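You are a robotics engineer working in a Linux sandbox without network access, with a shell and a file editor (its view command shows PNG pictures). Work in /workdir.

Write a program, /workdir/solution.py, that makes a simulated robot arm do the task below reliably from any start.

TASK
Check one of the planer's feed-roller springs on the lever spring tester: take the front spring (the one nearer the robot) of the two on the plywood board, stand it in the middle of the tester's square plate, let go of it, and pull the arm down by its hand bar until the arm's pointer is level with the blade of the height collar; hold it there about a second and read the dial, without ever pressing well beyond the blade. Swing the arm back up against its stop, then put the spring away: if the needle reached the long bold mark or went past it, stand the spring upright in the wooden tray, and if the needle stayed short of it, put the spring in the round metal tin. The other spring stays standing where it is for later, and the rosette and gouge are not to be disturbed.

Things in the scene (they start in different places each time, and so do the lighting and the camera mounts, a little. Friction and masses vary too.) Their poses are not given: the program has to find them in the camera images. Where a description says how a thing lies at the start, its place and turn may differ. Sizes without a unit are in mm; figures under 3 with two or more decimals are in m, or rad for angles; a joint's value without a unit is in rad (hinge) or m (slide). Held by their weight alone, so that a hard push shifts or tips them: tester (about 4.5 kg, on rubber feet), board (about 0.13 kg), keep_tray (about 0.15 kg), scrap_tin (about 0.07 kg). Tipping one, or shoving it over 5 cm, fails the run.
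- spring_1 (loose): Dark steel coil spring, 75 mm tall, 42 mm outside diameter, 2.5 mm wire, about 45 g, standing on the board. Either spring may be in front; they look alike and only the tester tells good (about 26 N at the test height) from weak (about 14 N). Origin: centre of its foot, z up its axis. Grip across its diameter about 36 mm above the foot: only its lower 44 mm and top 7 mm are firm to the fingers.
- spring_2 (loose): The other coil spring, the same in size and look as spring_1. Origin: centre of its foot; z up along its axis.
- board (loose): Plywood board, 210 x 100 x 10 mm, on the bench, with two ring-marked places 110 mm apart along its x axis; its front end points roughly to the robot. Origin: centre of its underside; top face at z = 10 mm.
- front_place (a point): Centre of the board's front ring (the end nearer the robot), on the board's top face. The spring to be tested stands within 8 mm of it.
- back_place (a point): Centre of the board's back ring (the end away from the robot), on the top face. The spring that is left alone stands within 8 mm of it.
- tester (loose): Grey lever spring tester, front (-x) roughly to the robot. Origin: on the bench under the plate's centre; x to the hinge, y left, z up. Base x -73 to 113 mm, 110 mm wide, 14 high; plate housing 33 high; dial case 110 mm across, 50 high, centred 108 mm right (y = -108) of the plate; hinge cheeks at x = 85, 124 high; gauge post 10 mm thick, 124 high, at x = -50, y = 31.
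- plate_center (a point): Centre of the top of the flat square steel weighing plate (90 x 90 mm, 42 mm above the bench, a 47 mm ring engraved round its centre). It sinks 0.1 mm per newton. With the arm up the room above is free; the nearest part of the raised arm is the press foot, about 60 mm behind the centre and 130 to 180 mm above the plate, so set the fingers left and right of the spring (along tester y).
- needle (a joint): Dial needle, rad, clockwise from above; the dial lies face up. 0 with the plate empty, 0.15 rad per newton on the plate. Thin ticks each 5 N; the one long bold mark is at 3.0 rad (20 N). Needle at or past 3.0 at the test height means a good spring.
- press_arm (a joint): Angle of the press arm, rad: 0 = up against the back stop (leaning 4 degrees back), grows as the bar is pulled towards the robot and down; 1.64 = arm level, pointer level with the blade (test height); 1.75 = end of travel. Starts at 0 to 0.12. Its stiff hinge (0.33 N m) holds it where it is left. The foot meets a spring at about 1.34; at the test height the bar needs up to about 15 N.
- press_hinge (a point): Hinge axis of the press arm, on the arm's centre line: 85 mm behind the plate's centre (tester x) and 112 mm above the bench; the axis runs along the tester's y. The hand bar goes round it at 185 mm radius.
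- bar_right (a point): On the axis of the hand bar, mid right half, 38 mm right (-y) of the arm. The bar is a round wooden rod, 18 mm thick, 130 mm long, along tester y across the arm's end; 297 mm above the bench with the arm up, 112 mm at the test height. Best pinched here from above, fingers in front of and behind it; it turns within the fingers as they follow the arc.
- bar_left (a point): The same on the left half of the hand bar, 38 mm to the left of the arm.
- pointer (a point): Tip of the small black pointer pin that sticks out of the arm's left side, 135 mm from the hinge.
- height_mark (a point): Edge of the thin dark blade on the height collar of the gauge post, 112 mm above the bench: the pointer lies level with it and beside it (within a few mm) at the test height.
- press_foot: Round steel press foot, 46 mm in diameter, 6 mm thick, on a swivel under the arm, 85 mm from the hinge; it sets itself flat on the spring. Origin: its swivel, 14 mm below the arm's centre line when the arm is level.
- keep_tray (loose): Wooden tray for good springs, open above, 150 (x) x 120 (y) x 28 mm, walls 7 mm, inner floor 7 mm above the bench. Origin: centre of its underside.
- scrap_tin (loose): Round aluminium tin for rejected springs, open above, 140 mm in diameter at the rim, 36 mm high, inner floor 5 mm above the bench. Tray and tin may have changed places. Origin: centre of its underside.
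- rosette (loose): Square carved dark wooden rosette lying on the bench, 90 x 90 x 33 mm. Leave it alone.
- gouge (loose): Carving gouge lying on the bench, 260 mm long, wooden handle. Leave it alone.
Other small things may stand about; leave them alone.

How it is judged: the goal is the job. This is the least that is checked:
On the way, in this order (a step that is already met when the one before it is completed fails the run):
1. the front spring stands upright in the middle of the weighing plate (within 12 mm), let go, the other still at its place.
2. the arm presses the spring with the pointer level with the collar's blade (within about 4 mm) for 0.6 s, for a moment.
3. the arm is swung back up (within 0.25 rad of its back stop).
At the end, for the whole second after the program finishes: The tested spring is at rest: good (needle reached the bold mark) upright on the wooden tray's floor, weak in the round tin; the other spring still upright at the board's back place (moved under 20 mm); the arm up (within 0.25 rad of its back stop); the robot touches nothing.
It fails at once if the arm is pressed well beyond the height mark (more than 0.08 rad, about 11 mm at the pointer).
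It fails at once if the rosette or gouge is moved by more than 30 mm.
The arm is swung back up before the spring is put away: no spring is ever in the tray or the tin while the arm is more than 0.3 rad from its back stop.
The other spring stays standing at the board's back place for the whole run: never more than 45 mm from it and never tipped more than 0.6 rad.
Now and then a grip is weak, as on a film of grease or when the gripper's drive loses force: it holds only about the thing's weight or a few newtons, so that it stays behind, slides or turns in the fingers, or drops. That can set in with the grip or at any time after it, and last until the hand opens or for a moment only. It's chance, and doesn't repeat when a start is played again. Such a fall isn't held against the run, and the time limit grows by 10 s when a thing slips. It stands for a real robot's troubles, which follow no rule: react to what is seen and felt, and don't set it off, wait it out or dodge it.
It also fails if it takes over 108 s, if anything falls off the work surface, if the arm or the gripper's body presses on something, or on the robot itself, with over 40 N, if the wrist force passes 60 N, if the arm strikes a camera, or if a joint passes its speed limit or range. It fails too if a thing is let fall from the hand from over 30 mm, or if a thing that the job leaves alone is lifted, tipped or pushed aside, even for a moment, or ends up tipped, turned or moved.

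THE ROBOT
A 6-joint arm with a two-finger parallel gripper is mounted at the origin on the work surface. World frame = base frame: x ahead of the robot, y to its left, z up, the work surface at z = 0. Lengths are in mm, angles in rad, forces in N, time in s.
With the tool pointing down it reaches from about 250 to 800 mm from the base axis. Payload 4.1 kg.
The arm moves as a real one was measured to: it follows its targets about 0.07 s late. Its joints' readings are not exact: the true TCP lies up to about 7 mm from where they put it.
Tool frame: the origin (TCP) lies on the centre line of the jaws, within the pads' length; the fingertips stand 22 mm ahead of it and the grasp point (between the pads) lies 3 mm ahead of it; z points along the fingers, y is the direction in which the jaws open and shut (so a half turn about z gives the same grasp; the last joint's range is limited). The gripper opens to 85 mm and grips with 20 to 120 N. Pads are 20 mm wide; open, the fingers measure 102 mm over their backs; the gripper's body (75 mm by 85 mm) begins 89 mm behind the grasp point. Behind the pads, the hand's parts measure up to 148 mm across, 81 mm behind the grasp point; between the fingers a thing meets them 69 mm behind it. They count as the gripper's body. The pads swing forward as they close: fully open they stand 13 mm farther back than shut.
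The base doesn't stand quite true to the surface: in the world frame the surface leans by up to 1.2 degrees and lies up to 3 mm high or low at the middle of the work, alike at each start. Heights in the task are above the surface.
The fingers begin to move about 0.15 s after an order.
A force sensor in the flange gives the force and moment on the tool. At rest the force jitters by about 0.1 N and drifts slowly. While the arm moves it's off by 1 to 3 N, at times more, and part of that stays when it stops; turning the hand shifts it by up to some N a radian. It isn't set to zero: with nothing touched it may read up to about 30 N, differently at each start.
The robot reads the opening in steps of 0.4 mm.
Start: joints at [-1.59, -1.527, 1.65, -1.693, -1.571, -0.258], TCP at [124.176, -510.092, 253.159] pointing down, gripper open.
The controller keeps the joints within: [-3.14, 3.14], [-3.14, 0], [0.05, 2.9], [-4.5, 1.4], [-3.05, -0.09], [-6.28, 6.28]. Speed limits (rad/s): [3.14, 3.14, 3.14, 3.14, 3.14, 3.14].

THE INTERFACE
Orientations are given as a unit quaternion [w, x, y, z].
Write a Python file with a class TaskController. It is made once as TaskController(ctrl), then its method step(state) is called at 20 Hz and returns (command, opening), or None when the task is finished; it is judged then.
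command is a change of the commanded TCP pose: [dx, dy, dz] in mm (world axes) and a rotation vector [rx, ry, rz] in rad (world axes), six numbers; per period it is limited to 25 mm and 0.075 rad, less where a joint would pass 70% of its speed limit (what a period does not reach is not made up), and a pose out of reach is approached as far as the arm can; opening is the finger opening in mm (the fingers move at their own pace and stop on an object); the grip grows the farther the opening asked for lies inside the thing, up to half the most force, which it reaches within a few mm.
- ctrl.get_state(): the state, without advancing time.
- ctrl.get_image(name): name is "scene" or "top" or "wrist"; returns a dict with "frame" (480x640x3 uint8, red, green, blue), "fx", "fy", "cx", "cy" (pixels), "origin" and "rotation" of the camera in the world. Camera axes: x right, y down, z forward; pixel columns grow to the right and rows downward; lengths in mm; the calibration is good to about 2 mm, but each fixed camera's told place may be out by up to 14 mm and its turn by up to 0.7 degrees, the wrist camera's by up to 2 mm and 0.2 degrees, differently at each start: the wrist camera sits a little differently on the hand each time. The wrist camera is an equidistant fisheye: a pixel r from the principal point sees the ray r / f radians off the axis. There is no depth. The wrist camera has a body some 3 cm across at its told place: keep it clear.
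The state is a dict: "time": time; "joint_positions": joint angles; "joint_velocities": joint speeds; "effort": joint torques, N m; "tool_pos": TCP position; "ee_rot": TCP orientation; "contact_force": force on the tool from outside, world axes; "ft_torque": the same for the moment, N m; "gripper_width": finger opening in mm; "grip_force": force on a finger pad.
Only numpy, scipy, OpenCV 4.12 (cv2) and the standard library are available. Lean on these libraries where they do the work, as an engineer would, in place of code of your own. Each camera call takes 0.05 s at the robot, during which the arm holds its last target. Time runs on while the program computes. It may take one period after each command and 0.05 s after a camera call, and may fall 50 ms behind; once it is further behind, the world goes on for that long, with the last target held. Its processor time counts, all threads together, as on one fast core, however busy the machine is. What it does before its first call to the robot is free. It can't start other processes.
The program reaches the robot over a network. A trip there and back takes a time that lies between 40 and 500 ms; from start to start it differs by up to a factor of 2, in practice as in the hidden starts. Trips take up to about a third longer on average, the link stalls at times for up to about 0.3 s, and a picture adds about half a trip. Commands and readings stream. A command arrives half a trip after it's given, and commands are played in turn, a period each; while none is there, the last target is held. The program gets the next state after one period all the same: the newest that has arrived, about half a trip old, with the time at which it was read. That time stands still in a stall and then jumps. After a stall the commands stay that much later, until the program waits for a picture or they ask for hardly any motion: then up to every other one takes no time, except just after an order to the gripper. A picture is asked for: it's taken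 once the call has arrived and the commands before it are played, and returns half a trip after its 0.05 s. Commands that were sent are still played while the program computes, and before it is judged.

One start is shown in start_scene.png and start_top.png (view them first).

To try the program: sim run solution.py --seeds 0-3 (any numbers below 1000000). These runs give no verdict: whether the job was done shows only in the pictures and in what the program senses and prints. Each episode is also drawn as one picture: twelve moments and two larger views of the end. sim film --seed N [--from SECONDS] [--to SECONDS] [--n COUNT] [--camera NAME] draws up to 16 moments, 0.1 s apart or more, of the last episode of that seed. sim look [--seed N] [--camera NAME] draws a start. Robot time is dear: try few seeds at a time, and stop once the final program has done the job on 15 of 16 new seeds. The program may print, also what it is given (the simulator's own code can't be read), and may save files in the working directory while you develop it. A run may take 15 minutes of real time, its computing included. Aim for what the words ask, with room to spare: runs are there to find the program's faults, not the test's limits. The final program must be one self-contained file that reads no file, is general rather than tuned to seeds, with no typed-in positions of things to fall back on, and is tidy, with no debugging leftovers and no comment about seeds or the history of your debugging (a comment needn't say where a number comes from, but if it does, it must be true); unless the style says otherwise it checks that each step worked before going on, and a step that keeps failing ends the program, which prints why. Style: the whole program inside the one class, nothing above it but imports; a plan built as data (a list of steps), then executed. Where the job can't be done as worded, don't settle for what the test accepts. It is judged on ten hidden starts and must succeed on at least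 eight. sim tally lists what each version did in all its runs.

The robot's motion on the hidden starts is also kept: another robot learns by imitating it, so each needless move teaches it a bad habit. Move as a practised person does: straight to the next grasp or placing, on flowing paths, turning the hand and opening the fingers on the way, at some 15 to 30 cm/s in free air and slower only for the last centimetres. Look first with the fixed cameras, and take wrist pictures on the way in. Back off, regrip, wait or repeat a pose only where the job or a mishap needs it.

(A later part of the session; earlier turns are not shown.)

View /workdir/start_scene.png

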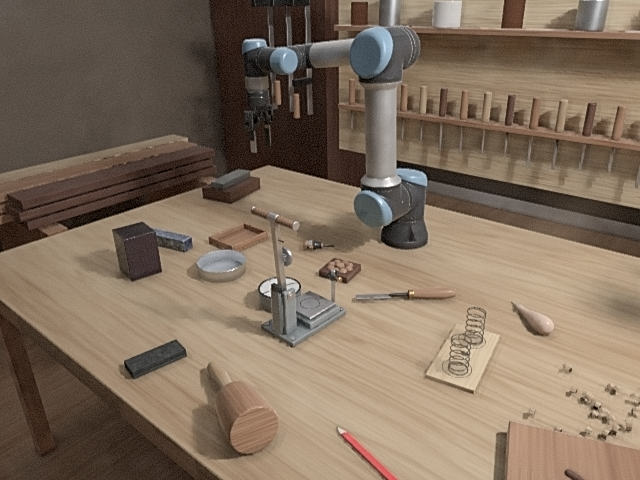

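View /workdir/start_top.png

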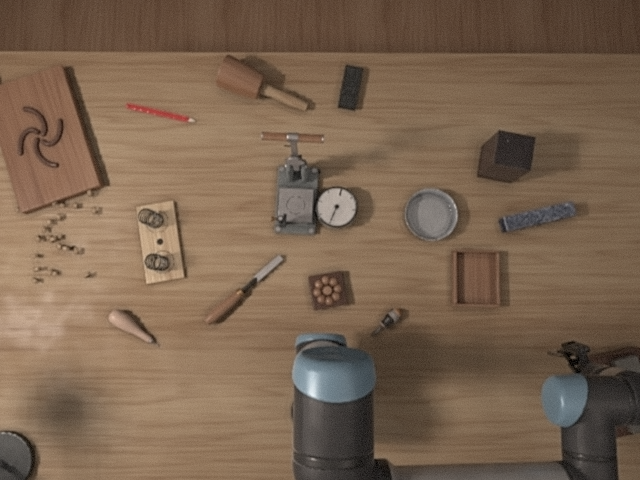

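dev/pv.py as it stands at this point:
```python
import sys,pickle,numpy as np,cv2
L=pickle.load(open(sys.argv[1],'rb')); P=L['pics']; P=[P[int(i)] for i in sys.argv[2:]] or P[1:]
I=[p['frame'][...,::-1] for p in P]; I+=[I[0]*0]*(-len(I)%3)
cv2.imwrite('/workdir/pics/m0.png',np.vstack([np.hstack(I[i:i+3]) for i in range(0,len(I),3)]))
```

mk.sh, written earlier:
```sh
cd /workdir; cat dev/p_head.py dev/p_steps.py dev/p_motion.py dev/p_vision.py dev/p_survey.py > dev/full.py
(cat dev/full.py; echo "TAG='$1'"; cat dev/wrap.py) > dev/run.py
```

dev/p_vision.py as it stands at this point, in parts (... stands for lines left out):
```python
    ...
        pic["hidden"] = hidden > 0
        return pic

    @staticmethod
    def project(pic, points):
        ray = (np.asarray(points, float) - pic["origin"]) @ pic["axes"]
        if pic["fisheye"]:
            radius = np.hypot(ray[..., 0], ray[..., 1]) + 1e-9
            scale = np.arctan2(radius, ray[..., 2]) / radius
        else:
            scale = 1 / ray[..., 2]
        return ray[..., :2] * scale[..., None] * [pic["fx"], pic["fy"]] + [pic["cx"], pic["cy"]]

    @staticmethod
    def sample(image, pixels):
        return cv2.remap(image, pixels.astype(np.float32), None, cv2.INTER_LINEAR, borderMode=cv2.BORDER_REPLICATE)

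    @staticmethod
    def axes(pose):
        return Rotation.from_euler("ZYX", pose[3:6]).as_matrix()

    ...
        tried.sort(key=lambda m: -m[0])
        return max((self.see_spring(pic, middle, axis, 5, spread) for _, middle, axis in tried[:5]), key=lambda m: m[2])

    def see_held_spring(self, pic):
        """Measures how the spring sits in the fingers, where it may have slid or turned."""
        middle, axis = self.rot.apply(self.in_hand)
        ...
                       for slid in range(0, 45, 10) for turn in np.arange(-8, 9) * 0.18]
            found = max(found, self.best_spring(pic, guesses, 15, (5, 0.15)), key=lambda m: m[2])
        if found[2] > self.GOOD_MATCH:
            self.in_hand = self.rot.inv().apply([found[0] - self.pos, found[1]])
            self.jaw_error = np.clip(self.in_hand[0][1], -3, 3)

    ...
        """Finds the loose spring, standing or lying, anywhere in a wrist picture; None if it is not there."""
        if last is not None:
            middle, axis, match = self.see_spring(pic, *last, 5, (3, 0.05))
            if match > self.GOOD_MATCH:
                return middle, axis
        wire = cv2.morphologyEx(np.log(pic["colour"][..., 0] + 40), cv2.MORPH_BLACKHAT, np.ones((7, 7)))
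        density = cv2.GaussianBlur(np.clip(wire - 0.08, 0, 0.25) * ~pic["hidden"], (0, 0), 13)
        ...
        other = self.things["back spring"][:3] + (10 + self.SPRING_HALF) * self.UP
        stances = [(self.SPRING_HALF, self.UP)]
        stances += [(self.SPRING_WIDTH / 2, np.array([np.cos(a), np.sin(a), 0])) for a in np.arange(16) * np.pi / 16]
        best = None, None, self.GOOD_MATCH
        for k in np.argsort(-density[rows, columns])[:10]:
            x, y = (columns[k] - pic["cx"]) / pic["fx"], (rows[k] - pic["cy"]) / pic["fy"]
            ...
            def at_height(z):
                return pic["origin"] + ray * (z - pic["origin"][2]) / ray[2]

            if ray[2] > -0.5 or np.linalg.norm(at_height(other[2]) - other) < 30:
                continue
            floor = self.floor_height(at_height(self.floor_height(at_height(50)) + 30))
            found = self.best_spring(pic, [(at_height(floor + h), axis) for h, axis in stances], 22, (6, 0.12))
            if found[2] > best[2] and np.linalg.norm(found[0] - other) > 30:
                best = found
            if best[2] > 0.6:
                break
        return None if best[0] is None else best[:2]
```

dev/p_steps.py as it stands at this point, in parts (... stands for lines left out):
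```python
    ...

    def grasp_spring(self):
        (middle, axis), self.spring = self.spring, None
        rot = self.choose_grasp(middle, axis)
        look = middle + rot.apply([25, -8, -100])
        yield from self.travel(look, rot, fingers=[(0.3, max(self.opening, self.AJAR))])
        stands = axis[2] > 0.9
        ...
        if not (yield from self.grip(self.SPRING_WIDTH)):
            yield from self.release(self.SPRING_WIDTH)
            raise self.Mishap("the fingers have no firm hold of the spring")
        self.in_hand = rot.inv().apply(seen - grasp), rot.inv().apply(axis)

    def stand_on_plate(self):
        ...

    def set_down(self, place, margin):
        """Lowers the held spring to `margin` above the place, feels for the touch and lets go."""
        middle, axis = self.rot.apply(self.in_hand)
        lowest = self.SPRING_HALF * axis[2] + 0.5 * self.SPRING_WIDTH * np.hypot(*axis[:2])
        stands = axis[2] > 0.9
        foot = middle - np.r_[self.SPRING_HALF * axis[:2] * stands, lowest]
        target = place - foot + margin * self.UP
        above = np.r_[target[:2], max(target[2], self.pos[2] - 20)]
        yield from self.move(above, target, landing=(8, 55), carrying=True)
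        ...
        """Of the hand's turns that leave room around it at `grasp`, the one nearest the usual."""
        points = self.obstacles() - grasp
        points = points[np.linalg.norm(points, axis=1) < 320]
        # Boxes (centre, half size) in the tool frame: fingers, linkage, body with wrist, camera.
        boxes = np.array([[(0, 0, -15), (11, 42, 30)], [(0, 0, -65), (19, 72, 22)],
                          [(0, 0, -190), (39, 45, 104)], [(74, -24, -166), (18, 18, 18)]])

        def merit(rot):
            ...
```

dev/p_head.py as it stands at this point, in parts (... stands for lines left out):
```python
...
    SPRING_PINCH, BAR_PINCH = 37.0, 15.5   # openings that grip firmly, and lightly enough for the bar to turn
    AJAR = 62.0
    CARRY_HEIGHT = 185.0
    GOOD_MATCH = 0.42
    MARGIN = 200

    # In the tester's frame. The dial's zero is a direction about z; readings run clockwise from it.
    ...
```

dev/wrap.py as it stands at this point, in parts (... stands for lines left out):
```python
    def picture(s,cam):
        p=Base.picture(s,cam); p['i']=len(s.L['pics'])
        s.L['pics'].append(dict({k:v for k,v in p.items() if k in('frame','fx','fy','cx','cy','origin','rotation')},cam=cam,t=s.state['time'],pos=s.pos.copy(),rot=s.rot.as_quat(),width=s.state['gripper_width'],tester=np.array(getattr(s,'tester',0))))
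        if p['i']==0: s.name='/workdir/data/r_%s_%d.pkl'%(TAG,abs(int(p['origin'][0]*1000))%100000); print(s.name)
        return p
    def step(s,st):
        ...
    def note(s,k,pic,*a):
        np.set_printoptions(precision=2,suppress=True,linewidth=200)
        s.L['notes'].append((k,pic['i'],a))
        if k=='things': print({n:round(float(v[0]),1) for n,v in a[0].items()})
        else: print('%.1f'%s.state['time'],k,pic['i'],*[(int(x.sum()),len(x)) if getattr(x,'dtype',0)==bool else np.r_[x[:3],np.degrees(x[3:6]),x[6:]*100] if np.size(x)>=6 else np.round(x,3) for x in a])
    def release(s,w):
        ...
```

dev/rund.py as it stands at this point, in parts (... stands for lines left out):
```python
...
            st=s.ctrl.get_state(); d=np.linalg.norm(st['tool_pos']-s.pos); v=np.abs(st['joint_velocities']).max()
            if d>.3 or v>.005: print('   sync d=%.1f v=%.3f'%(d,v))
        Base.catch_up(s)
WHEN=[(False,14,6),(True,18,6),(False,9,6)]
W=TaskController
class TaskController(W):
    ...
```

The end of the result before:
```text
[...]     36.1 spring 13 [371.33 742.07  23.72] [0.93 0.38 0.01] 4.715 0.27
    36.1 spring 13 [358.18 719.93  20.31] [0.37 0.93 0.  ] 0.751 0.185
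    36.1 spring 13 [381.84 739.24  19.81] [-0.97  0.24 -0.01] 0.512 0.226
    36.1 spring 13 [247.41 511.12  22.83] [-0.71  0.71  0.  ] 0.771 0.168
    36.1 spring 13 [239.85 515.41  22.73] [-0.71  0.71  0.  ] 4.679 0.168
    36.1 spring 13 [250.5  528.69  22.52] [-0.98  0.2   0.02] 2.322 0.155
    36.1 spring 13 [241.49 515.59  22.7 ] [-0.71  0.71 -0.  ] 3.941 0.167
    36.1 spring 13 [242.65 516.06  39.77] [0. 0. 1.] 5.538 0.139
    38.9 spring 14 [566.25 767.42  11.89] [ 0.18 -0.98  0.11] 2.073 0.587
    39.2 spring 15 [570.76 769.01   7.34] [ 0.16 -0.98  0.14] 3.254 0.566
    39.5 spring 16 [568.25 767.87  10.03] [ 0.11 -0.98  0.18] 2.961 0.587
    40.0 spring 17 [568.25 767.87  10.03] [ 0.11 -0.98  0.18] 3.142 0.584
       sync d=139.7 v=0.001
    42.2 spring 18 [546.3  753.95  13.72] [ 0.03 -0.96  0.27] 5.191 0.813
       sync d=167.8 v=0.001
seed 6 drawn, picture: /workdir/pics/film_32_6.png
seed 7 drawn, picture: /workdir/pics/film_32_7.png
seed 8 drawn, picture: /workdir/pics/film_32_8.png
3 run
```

View /workdir/pics/film_32_6.png

View /workdir/pics/film_32_7.png

View /workdir/pics/film_32_8.png

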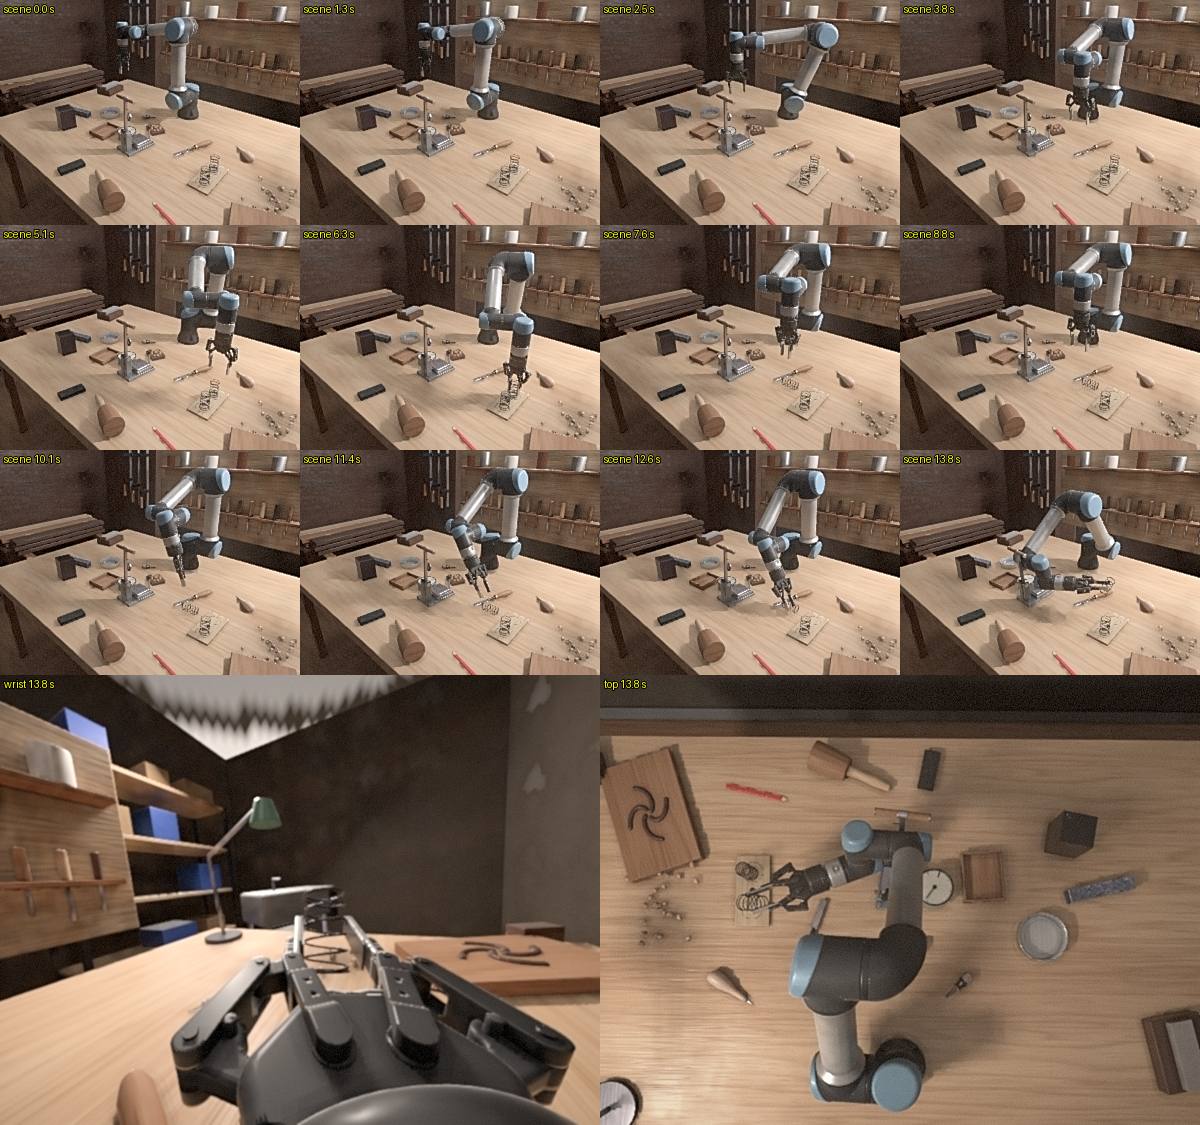

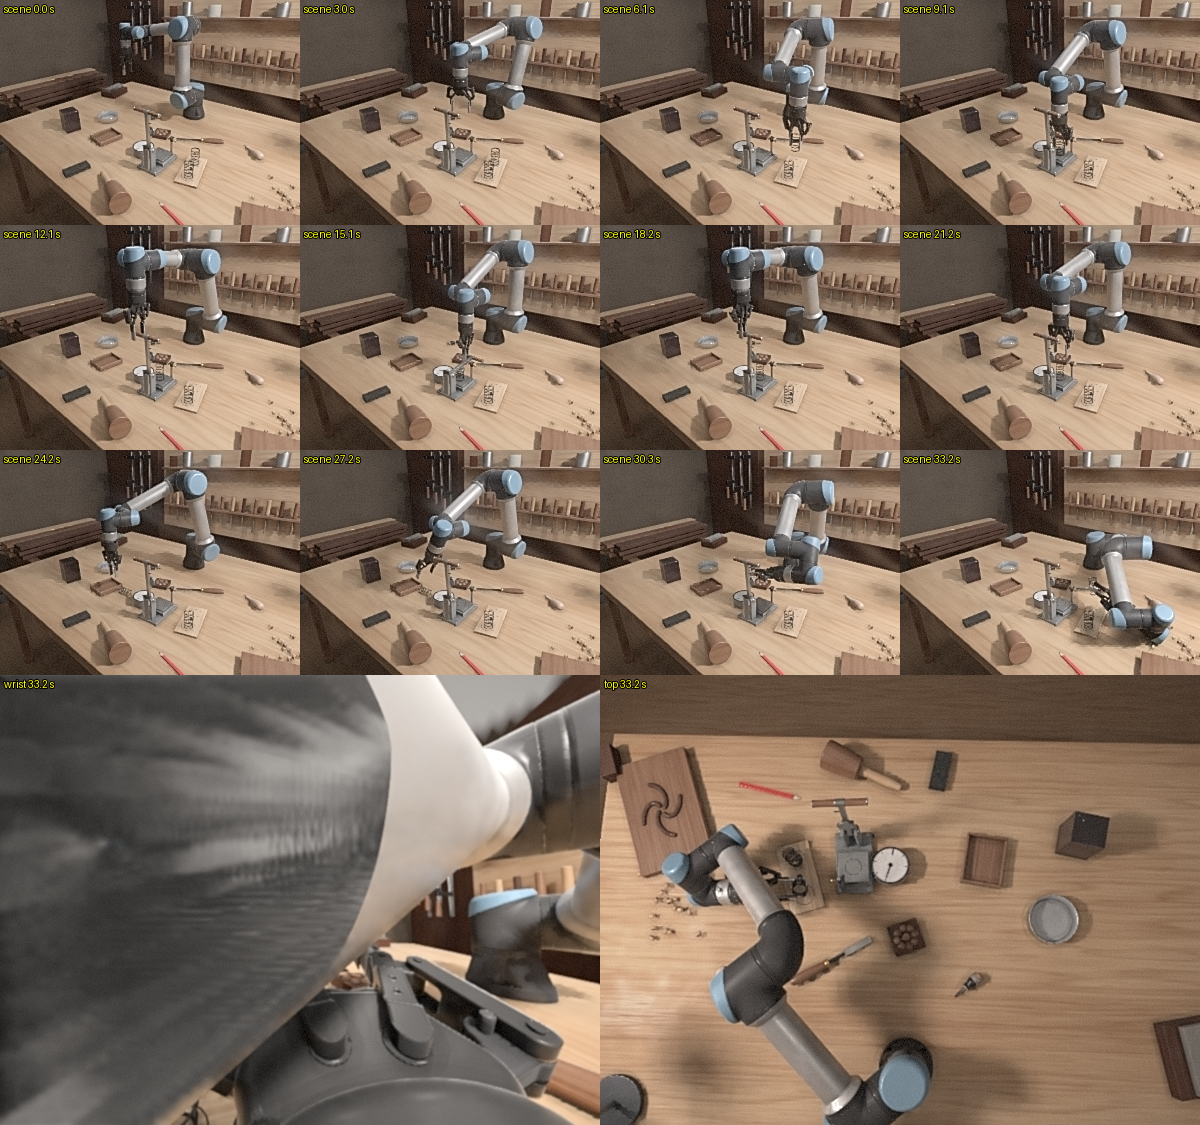

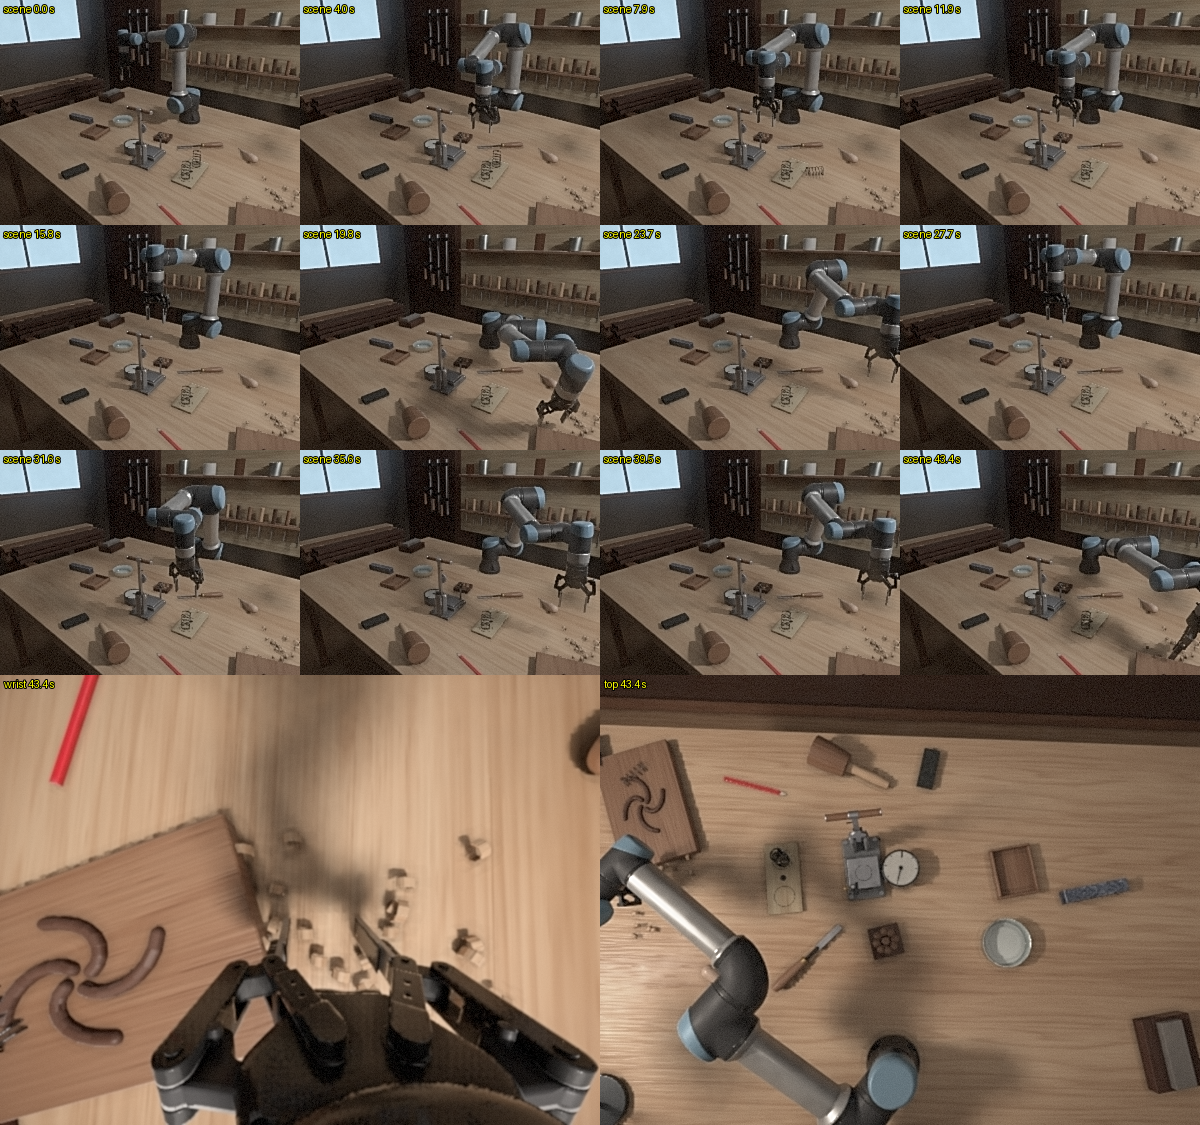

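```bash
cd /workdir; python3 - <<'E'
def rep(s,a,b):
    assert a in s,a
    return s.replace(a,b)
s=open('dev/p_vision.py').read()
s=rep(s,"best = None, None, self.GOOD_MATCH","best = None, None, self.SURE_MATCH")
s=rep(s,"if best[2] > 0.6:","if best[2] > 0.7:")
s=rep(s,"if ray[2] > -0.5 or np","if ray[2] > -0.6 or np")
s=rep(s,'''            if match > self.GOOD_MATCH:
                return middle, axis''','''            if match > self.SURE_MATCH:
                return middle, axis''')
s=rep(s,'''        middle, axis = self.rot.apply(self.in_hand)
        found = self.see_spring(pic, self.pos + middle, axis, 5, (5, 0.15))
        if found[2] < 0.62:
            jaws = self.rot.apply([0, 1, 0])
            guesses = [(self.pos + middle''','''        pos, rot = self.state["tool_pos"], Rotation.from_quat(self.state["ee_rot"], scalar_first=True)
        middle, axis = rot.apply(self.in_hand)
        found = self.see_spring(pic, pos + middle, axis, 5, (5, 0.15))
        if found[2] < 0.6:
            jaws = rot.apply([0, 1, 0])
            guesses = [(pos + middle''')
s=rep(s,"self.in_hand = self.rot.inv().apply([found[0] - self.pos, found[1]])","self.in_hand = self.to_hand(rot, found[0] - pos, found[1])")
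s=rep(s,"    def see_held_spring",'''    @staticmethod
    def to_hand(rot, offset, axis):
        """A spring in the tool frame. Its ends look alike: the one nearer the wrist counts as the top."""
        offset, axis = rot.inv().apply([offset, axis])
        return offset, -np.copysign(1, axis[2]) * axis

    def see_held_spring''')
open('dev/p_vision.py','w').write(s)
s=open('dev/p_steps.py').read()
s=rep(s,"rot.inv().apply(seen - grasp), rot.inv().apply(axis)","self.to_hand(rot, seen - grasp, axis)")
s=rep(s,"        rot = self.choose_grasp(middle, axis)\n",'''        if not 250 < np.hypot(*middle[:2]) < 800:
            raise self.Mishap("the spring is out of reach")
        rot = self.choose_grasp(middle, axis)
''')
s=rep(s,"< 320]","< 420]")
s=rep(s,"fingers, linkage, body with wrist, camera.","fingers, linkage, body, camera, wrist joints.")
s=rep(s,"[(74, -24, -166), (18, 18, 18)]])","[(74, -24, -166), (18, 18, 18)],\n                          [(0, 0, -300), (110, 110, 55)]])")
s=rep(s,"(0, 0, -190), (39, 45, 104)","(0, 0, -166), (39, 45, 80)")
open('dev/p_steps.py','w').write(s)
s=open('dev/p_head.py').read()
s=rep(s,"    GOOD_MATCH = 0.42\n","    GOOD_MATCH, SURE_MATCH = 0.45, 0.55\n")
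open('dev/p_head.py','w').write(s)
s=open('dev/wrap.py').read()
s=rep(s,"        if k=='things'","        if getattr(s,'quiet',0): return\n        if k=='things'")
s=rep(s,"        if p['i']==0:","""        if cam=='wrist':
            R=Rotation.from_quat(s.state['ee_rot'],scalar_first=True); e=np.linalg.norm(p['origin']-R.apply([73.7,-24,-166.4])-s.state['tool_pos'])
            if e>.5: print('   state vs picture %.1f'%e)
        if p['i']==0:""")
s+='''    def best_spring(s,*a):
        s.quiet=1; r=Base.best_spring(s,*a); s.quiet=0
        if r[2]>.4: print('   best',*r)
        return r
'''
open('dev/wrap.py','w').write(s)
E
sh dev/mk.sh e; (cat dev/run.py; echo "WHEN=[(False,14,6),(True,18,6),(False,9,6)]"; cat dev/drop.py) > dev/rund.py; sim run dev/rund.py --seeds 6-7
```

```text
seed 6: stopped at 49.87 s: the arm or the gripper's body pressed on something with over 40 N (arm forearm on gouge_c0) (49.87 s, 17.66 s of it while the program computed)
  peaks (forces smoothed over 0.04 s; joint_speed as a share of its limit): {'wrist_N': 5.85, 'joint_speed': 0.55}
  printed:
    /workdir/data/r_e_87026.pkl
    {'tester': 2.8, 'tin': 1.8, 'tray': 1.9, 'board': 2.3, 'front spring': 2.4, 'back spring': 2.0}
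    drop plan (False, 9, 6)
       state vs picture 1.2
    4.9 spring 1 [446.69 428.31  55.74] [-0.01 -0.01  1.  ] 2.364 0.81
    DROP at [-109.73  414.65  121.82]
    Mishap in 'stand it on the plate': the spring slipped out of the fingers.
       state vs picture 1.7
       best [453.23 496.45  37.47] [ 0.05 -1.    0.07] 0.48767629404133384
       best [ 186.8  -169.09   35.9 ] [-0.03 -0.06  1.  ] 0.6585140893448879
    11.1 spring 3 [ 187.9  -164.93   40.85] [-0.09 -0.13  0.99] 5.924 0.69
    11.4 spring 4 [ 189.85 -156.53   48.07] [-0.16 -0.16  0.97] -0.132 0.709
    11.8 spring 5 [ 192.15 -150.09   53.88] [-0.16 -0.17  0.97] -0.05 0.714
    12.1 spring 6 [ 192.97 -147.73   56.04] [-0.17 -0.16  0.97] -0.052 0.721
    12.5 spring 7 [ 192.2  -146.27   57.02] [-0.2  -0.17  0.96] 0.157 0.712
    Mishap in 'pick up the front spring': the spring is out of reach.
       state vs picture 1.2
       best [ 178.02 -178.31   24.91] [-0.59 -0.79  0.16] 0.6666392987754309
    16.2 spring 9 [ 177.61 -181.85   22.13] [-0.58 -0.79  0.2 ] 2.919 0.672
    16.6 spring 10 [ 178.65 -181.6    23.51] [-0.56 -0.79  0.25] 3.246 0.689
       state vs picture 2.0
    19.1 spring 11 [ 182.26 -178.15   20.52] [-0.57 -0.78  0.26] 3.955 0.18
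    Mishap in 'pick up the front spring': the spring is not where it was expected.
       state vs picture 1.4
       best [-60.27 -42.73  27.93] [-0.4  -0.92  0.  ] 0.4309139300483974
       state vs picture 2.1
       state vs picture 0.8
       state vs picture 1.9
       state vs picture 1.0
       best [570.83 -14.09  84.8 ] [-0.04 -0.04  1.  ] 0.46001540317066014
       best [45.1  33.44 39.72] [-0. -0.  1.] 0.4792545627736047
    Mishap in 'pick up the front spring': the spring is nowhere to be seen.
       state vs picture 1.3
       best [526.49 503.38  34.25] [ 0.13 -0.99  0.11] 0.6543693285040202
    41.5 spring 18 [526.36 502.21  34.69] [ 0.1  -0.98  0.17] 1.491 0.667
       state vs picture 2.2
    44.5 spring 19 [519.49 503.13  44.75] [ 0.08 -0.98  0.19] 1.677 0.814
       state vs picture 0.9
    48.3 spring 20 [444.79 431.15 166.24] [-0.    0.02  1.  ] 4.875 0.708
    in hand [-0.62 -0.06  7.31 -0.94 -0.01 -0.35]
seed 7: ran (45.88 s, 2.66 s of it while the program computed)
  peaks (forces smoothed over 0.04 s; joint_speed as a share of its limit): {'wrist_N': 22.92, 'joint_speed': 0.7}
  printed:
    /workdir/data/r_e_44179.pkl
    {'tester': 5.9, 'tin': 1.8, 'tray': 2.4, 'board': 2.7, 'front spring': 3.3, 'back spring': 2.7}
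    drop plan (True, 18, 6)
       state vs picture 1.8
    4.2 spring 1 [482.01 308.4   55.47] [-0.01 -0.01  1.  ] -0.558 0.816
       state vs picture 2.4
    7.0 tester 2 [560.3  162.22   9.32   2.6   -0.94   0.91] (155, 186)
    7.0 spring 2 [537.64 188.23 194.05] [-0.01 -0.    1.  ] -0.169 0.864
    in hand [ 1.4   0.93 -1.14  0.01 -0.   -1.  ]
    release: dz to expected -0.8 push 4.6
       state vs picture 2.1
    11.1 arm 3 [561.57 163.39  10.06   2.84  -0.77   0.79   0.92] (194, 341) (57, 155)
    11.1 spring 3 [561.06 159.95  87.13] [-0.01  0.    1.  ] 5.797 0.774
    15.2 arm 4 [562.72 162.17   9.37   2.45  -0.92   0.95 162.53] (192, 341) (74, 155)
      hand 1.670 arm 1.625 needle 3.62 [ 0.44 -0.56] [-17.1   -6.63  13.51]
    15.8 arm 5 [562.7  162.17   9.16   2.44  -0.88   1.   163.78] (183, 341) (69, 155)
      hand 1.685 arm 1.638 needle 3.80 [ 0.92 -0.66] [-15.27  -6.27  14.07]
    16.6 arm 6 [562.72 162.15   9.32   2.41  -0.88   1.03 163.77] (187, 341) (68, 155)
      hand 1.685 arm 1.638 needle 3.79 [ 0.92 -0.66] [-15.29  -6.34  14.13]
    The dial shows 25.3 N with the arm at 1.638: a good spring.
       state vs picture 0.8
    21.7 spring 7 [558.92 158.63  88.03] [-0.01 -0.    1.  ] -0.088 0.703
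    DROP at [ -3.9  -96.22 175.64]
    Mishap in 'put it away': the spring slipped out of the fingers.
       state vs picture 1.6
       best [568.96 -96.66  33.14] [ 0.02 -1.    0.  ] 0.8589052095319204
    26.2 spring 9 [569.03 -96.67  33.15] [ 0.02 -1.    0.  ] -0.107 0.842
       state vs picture 0.8
    27.9 spring 10 [568.65 -95.5   30.94] [ 0.03 -1.   -0.01] -0.14 0.829
       state vs picture 0.9
    32.0 spring 11 [474.13 306.29 166.94] [-0.01 -0.    1.  ] 1.566 0.639
    in hand [ 0.34 -2.18  7.95 -0.85  0.01 -0.52]
    release: dz to expected -2.9 push 6.3
       state vs picture 1.0
    36.7 spring 12 [467.61 306.42  56.68] [-0.   -0.01  1.  ] 1.517 0.863
       sync d=16.4 v=0.004
       state vs picture 2.1
    40.9 spring 13 [ 592.16 -220.3   110.54] [-0.27 -0.06  0.96] 4.025 0.236
       best [ 589.2  -221.94  108.93] [ 0.08 -0.02  1.  ] 0.7504768592087303
    in hand [-0.53  0.46  1.44 -0.34  0.   -0.94]
    release: dz to expected 3.1 push 6.6
       state vs picture 1.5
    44.5 spring 14 [ 589.12 -224.23   48.21] [-0.   -0.01  1.  ] 1.262 0.789
    Done: the spring is in the tray.
seed 6 drawn, picture: /workdir/pics/film_34_6.png
seed 7 drawn, picture: /workdir/pics/film_34_7.png
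2 run
```

View /workdir/pics/film_34_6.png

```bash
cd /workdir; python3 dev/pv.py data/r_e_87026.pkl 2 3 12 17 19 20; sim film --seed 7 --from 26 --to 45 --n 16
```

View /workdir/pics/m0.png

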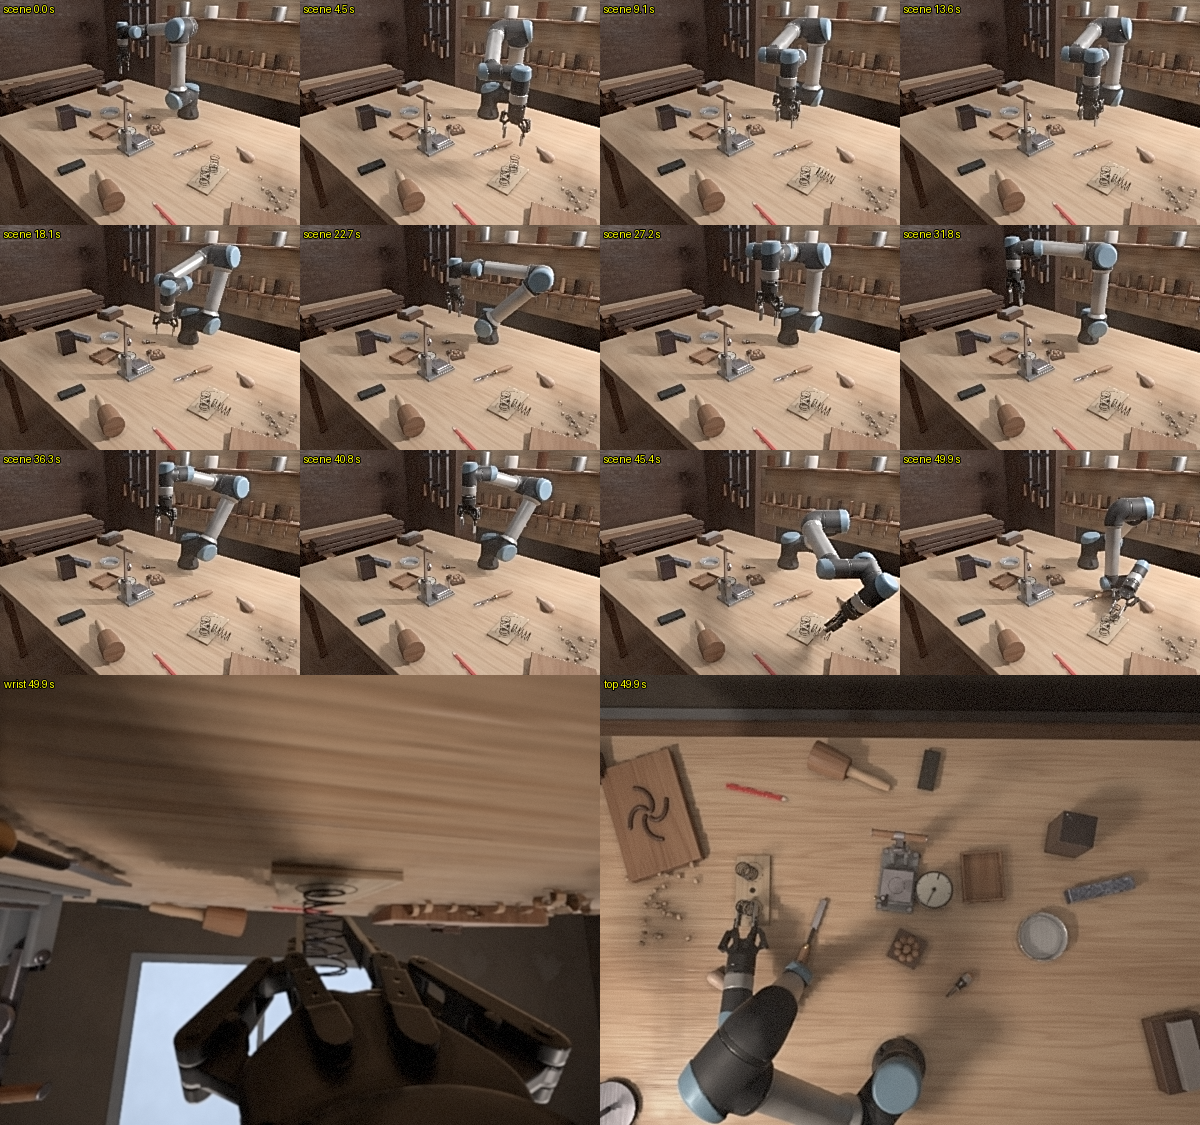

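```text
picture: /workdir/pics/part_0_7.png
Traceback (most recent call last):
  File "/workdir/dev/pv.py", line 2, in <module>
    L=pickle.load(open(sys.argv[1],'rb')); P=L['pics']; P=[P[int(i)] for i in sys.argv[2:]] or P[1:]
                  ~~~~^^^^^^^^^^^^^^^^^^
FileNotFoundError: [Errno 2] No such file or directory: 'data/r_e_87026.pkl'
```

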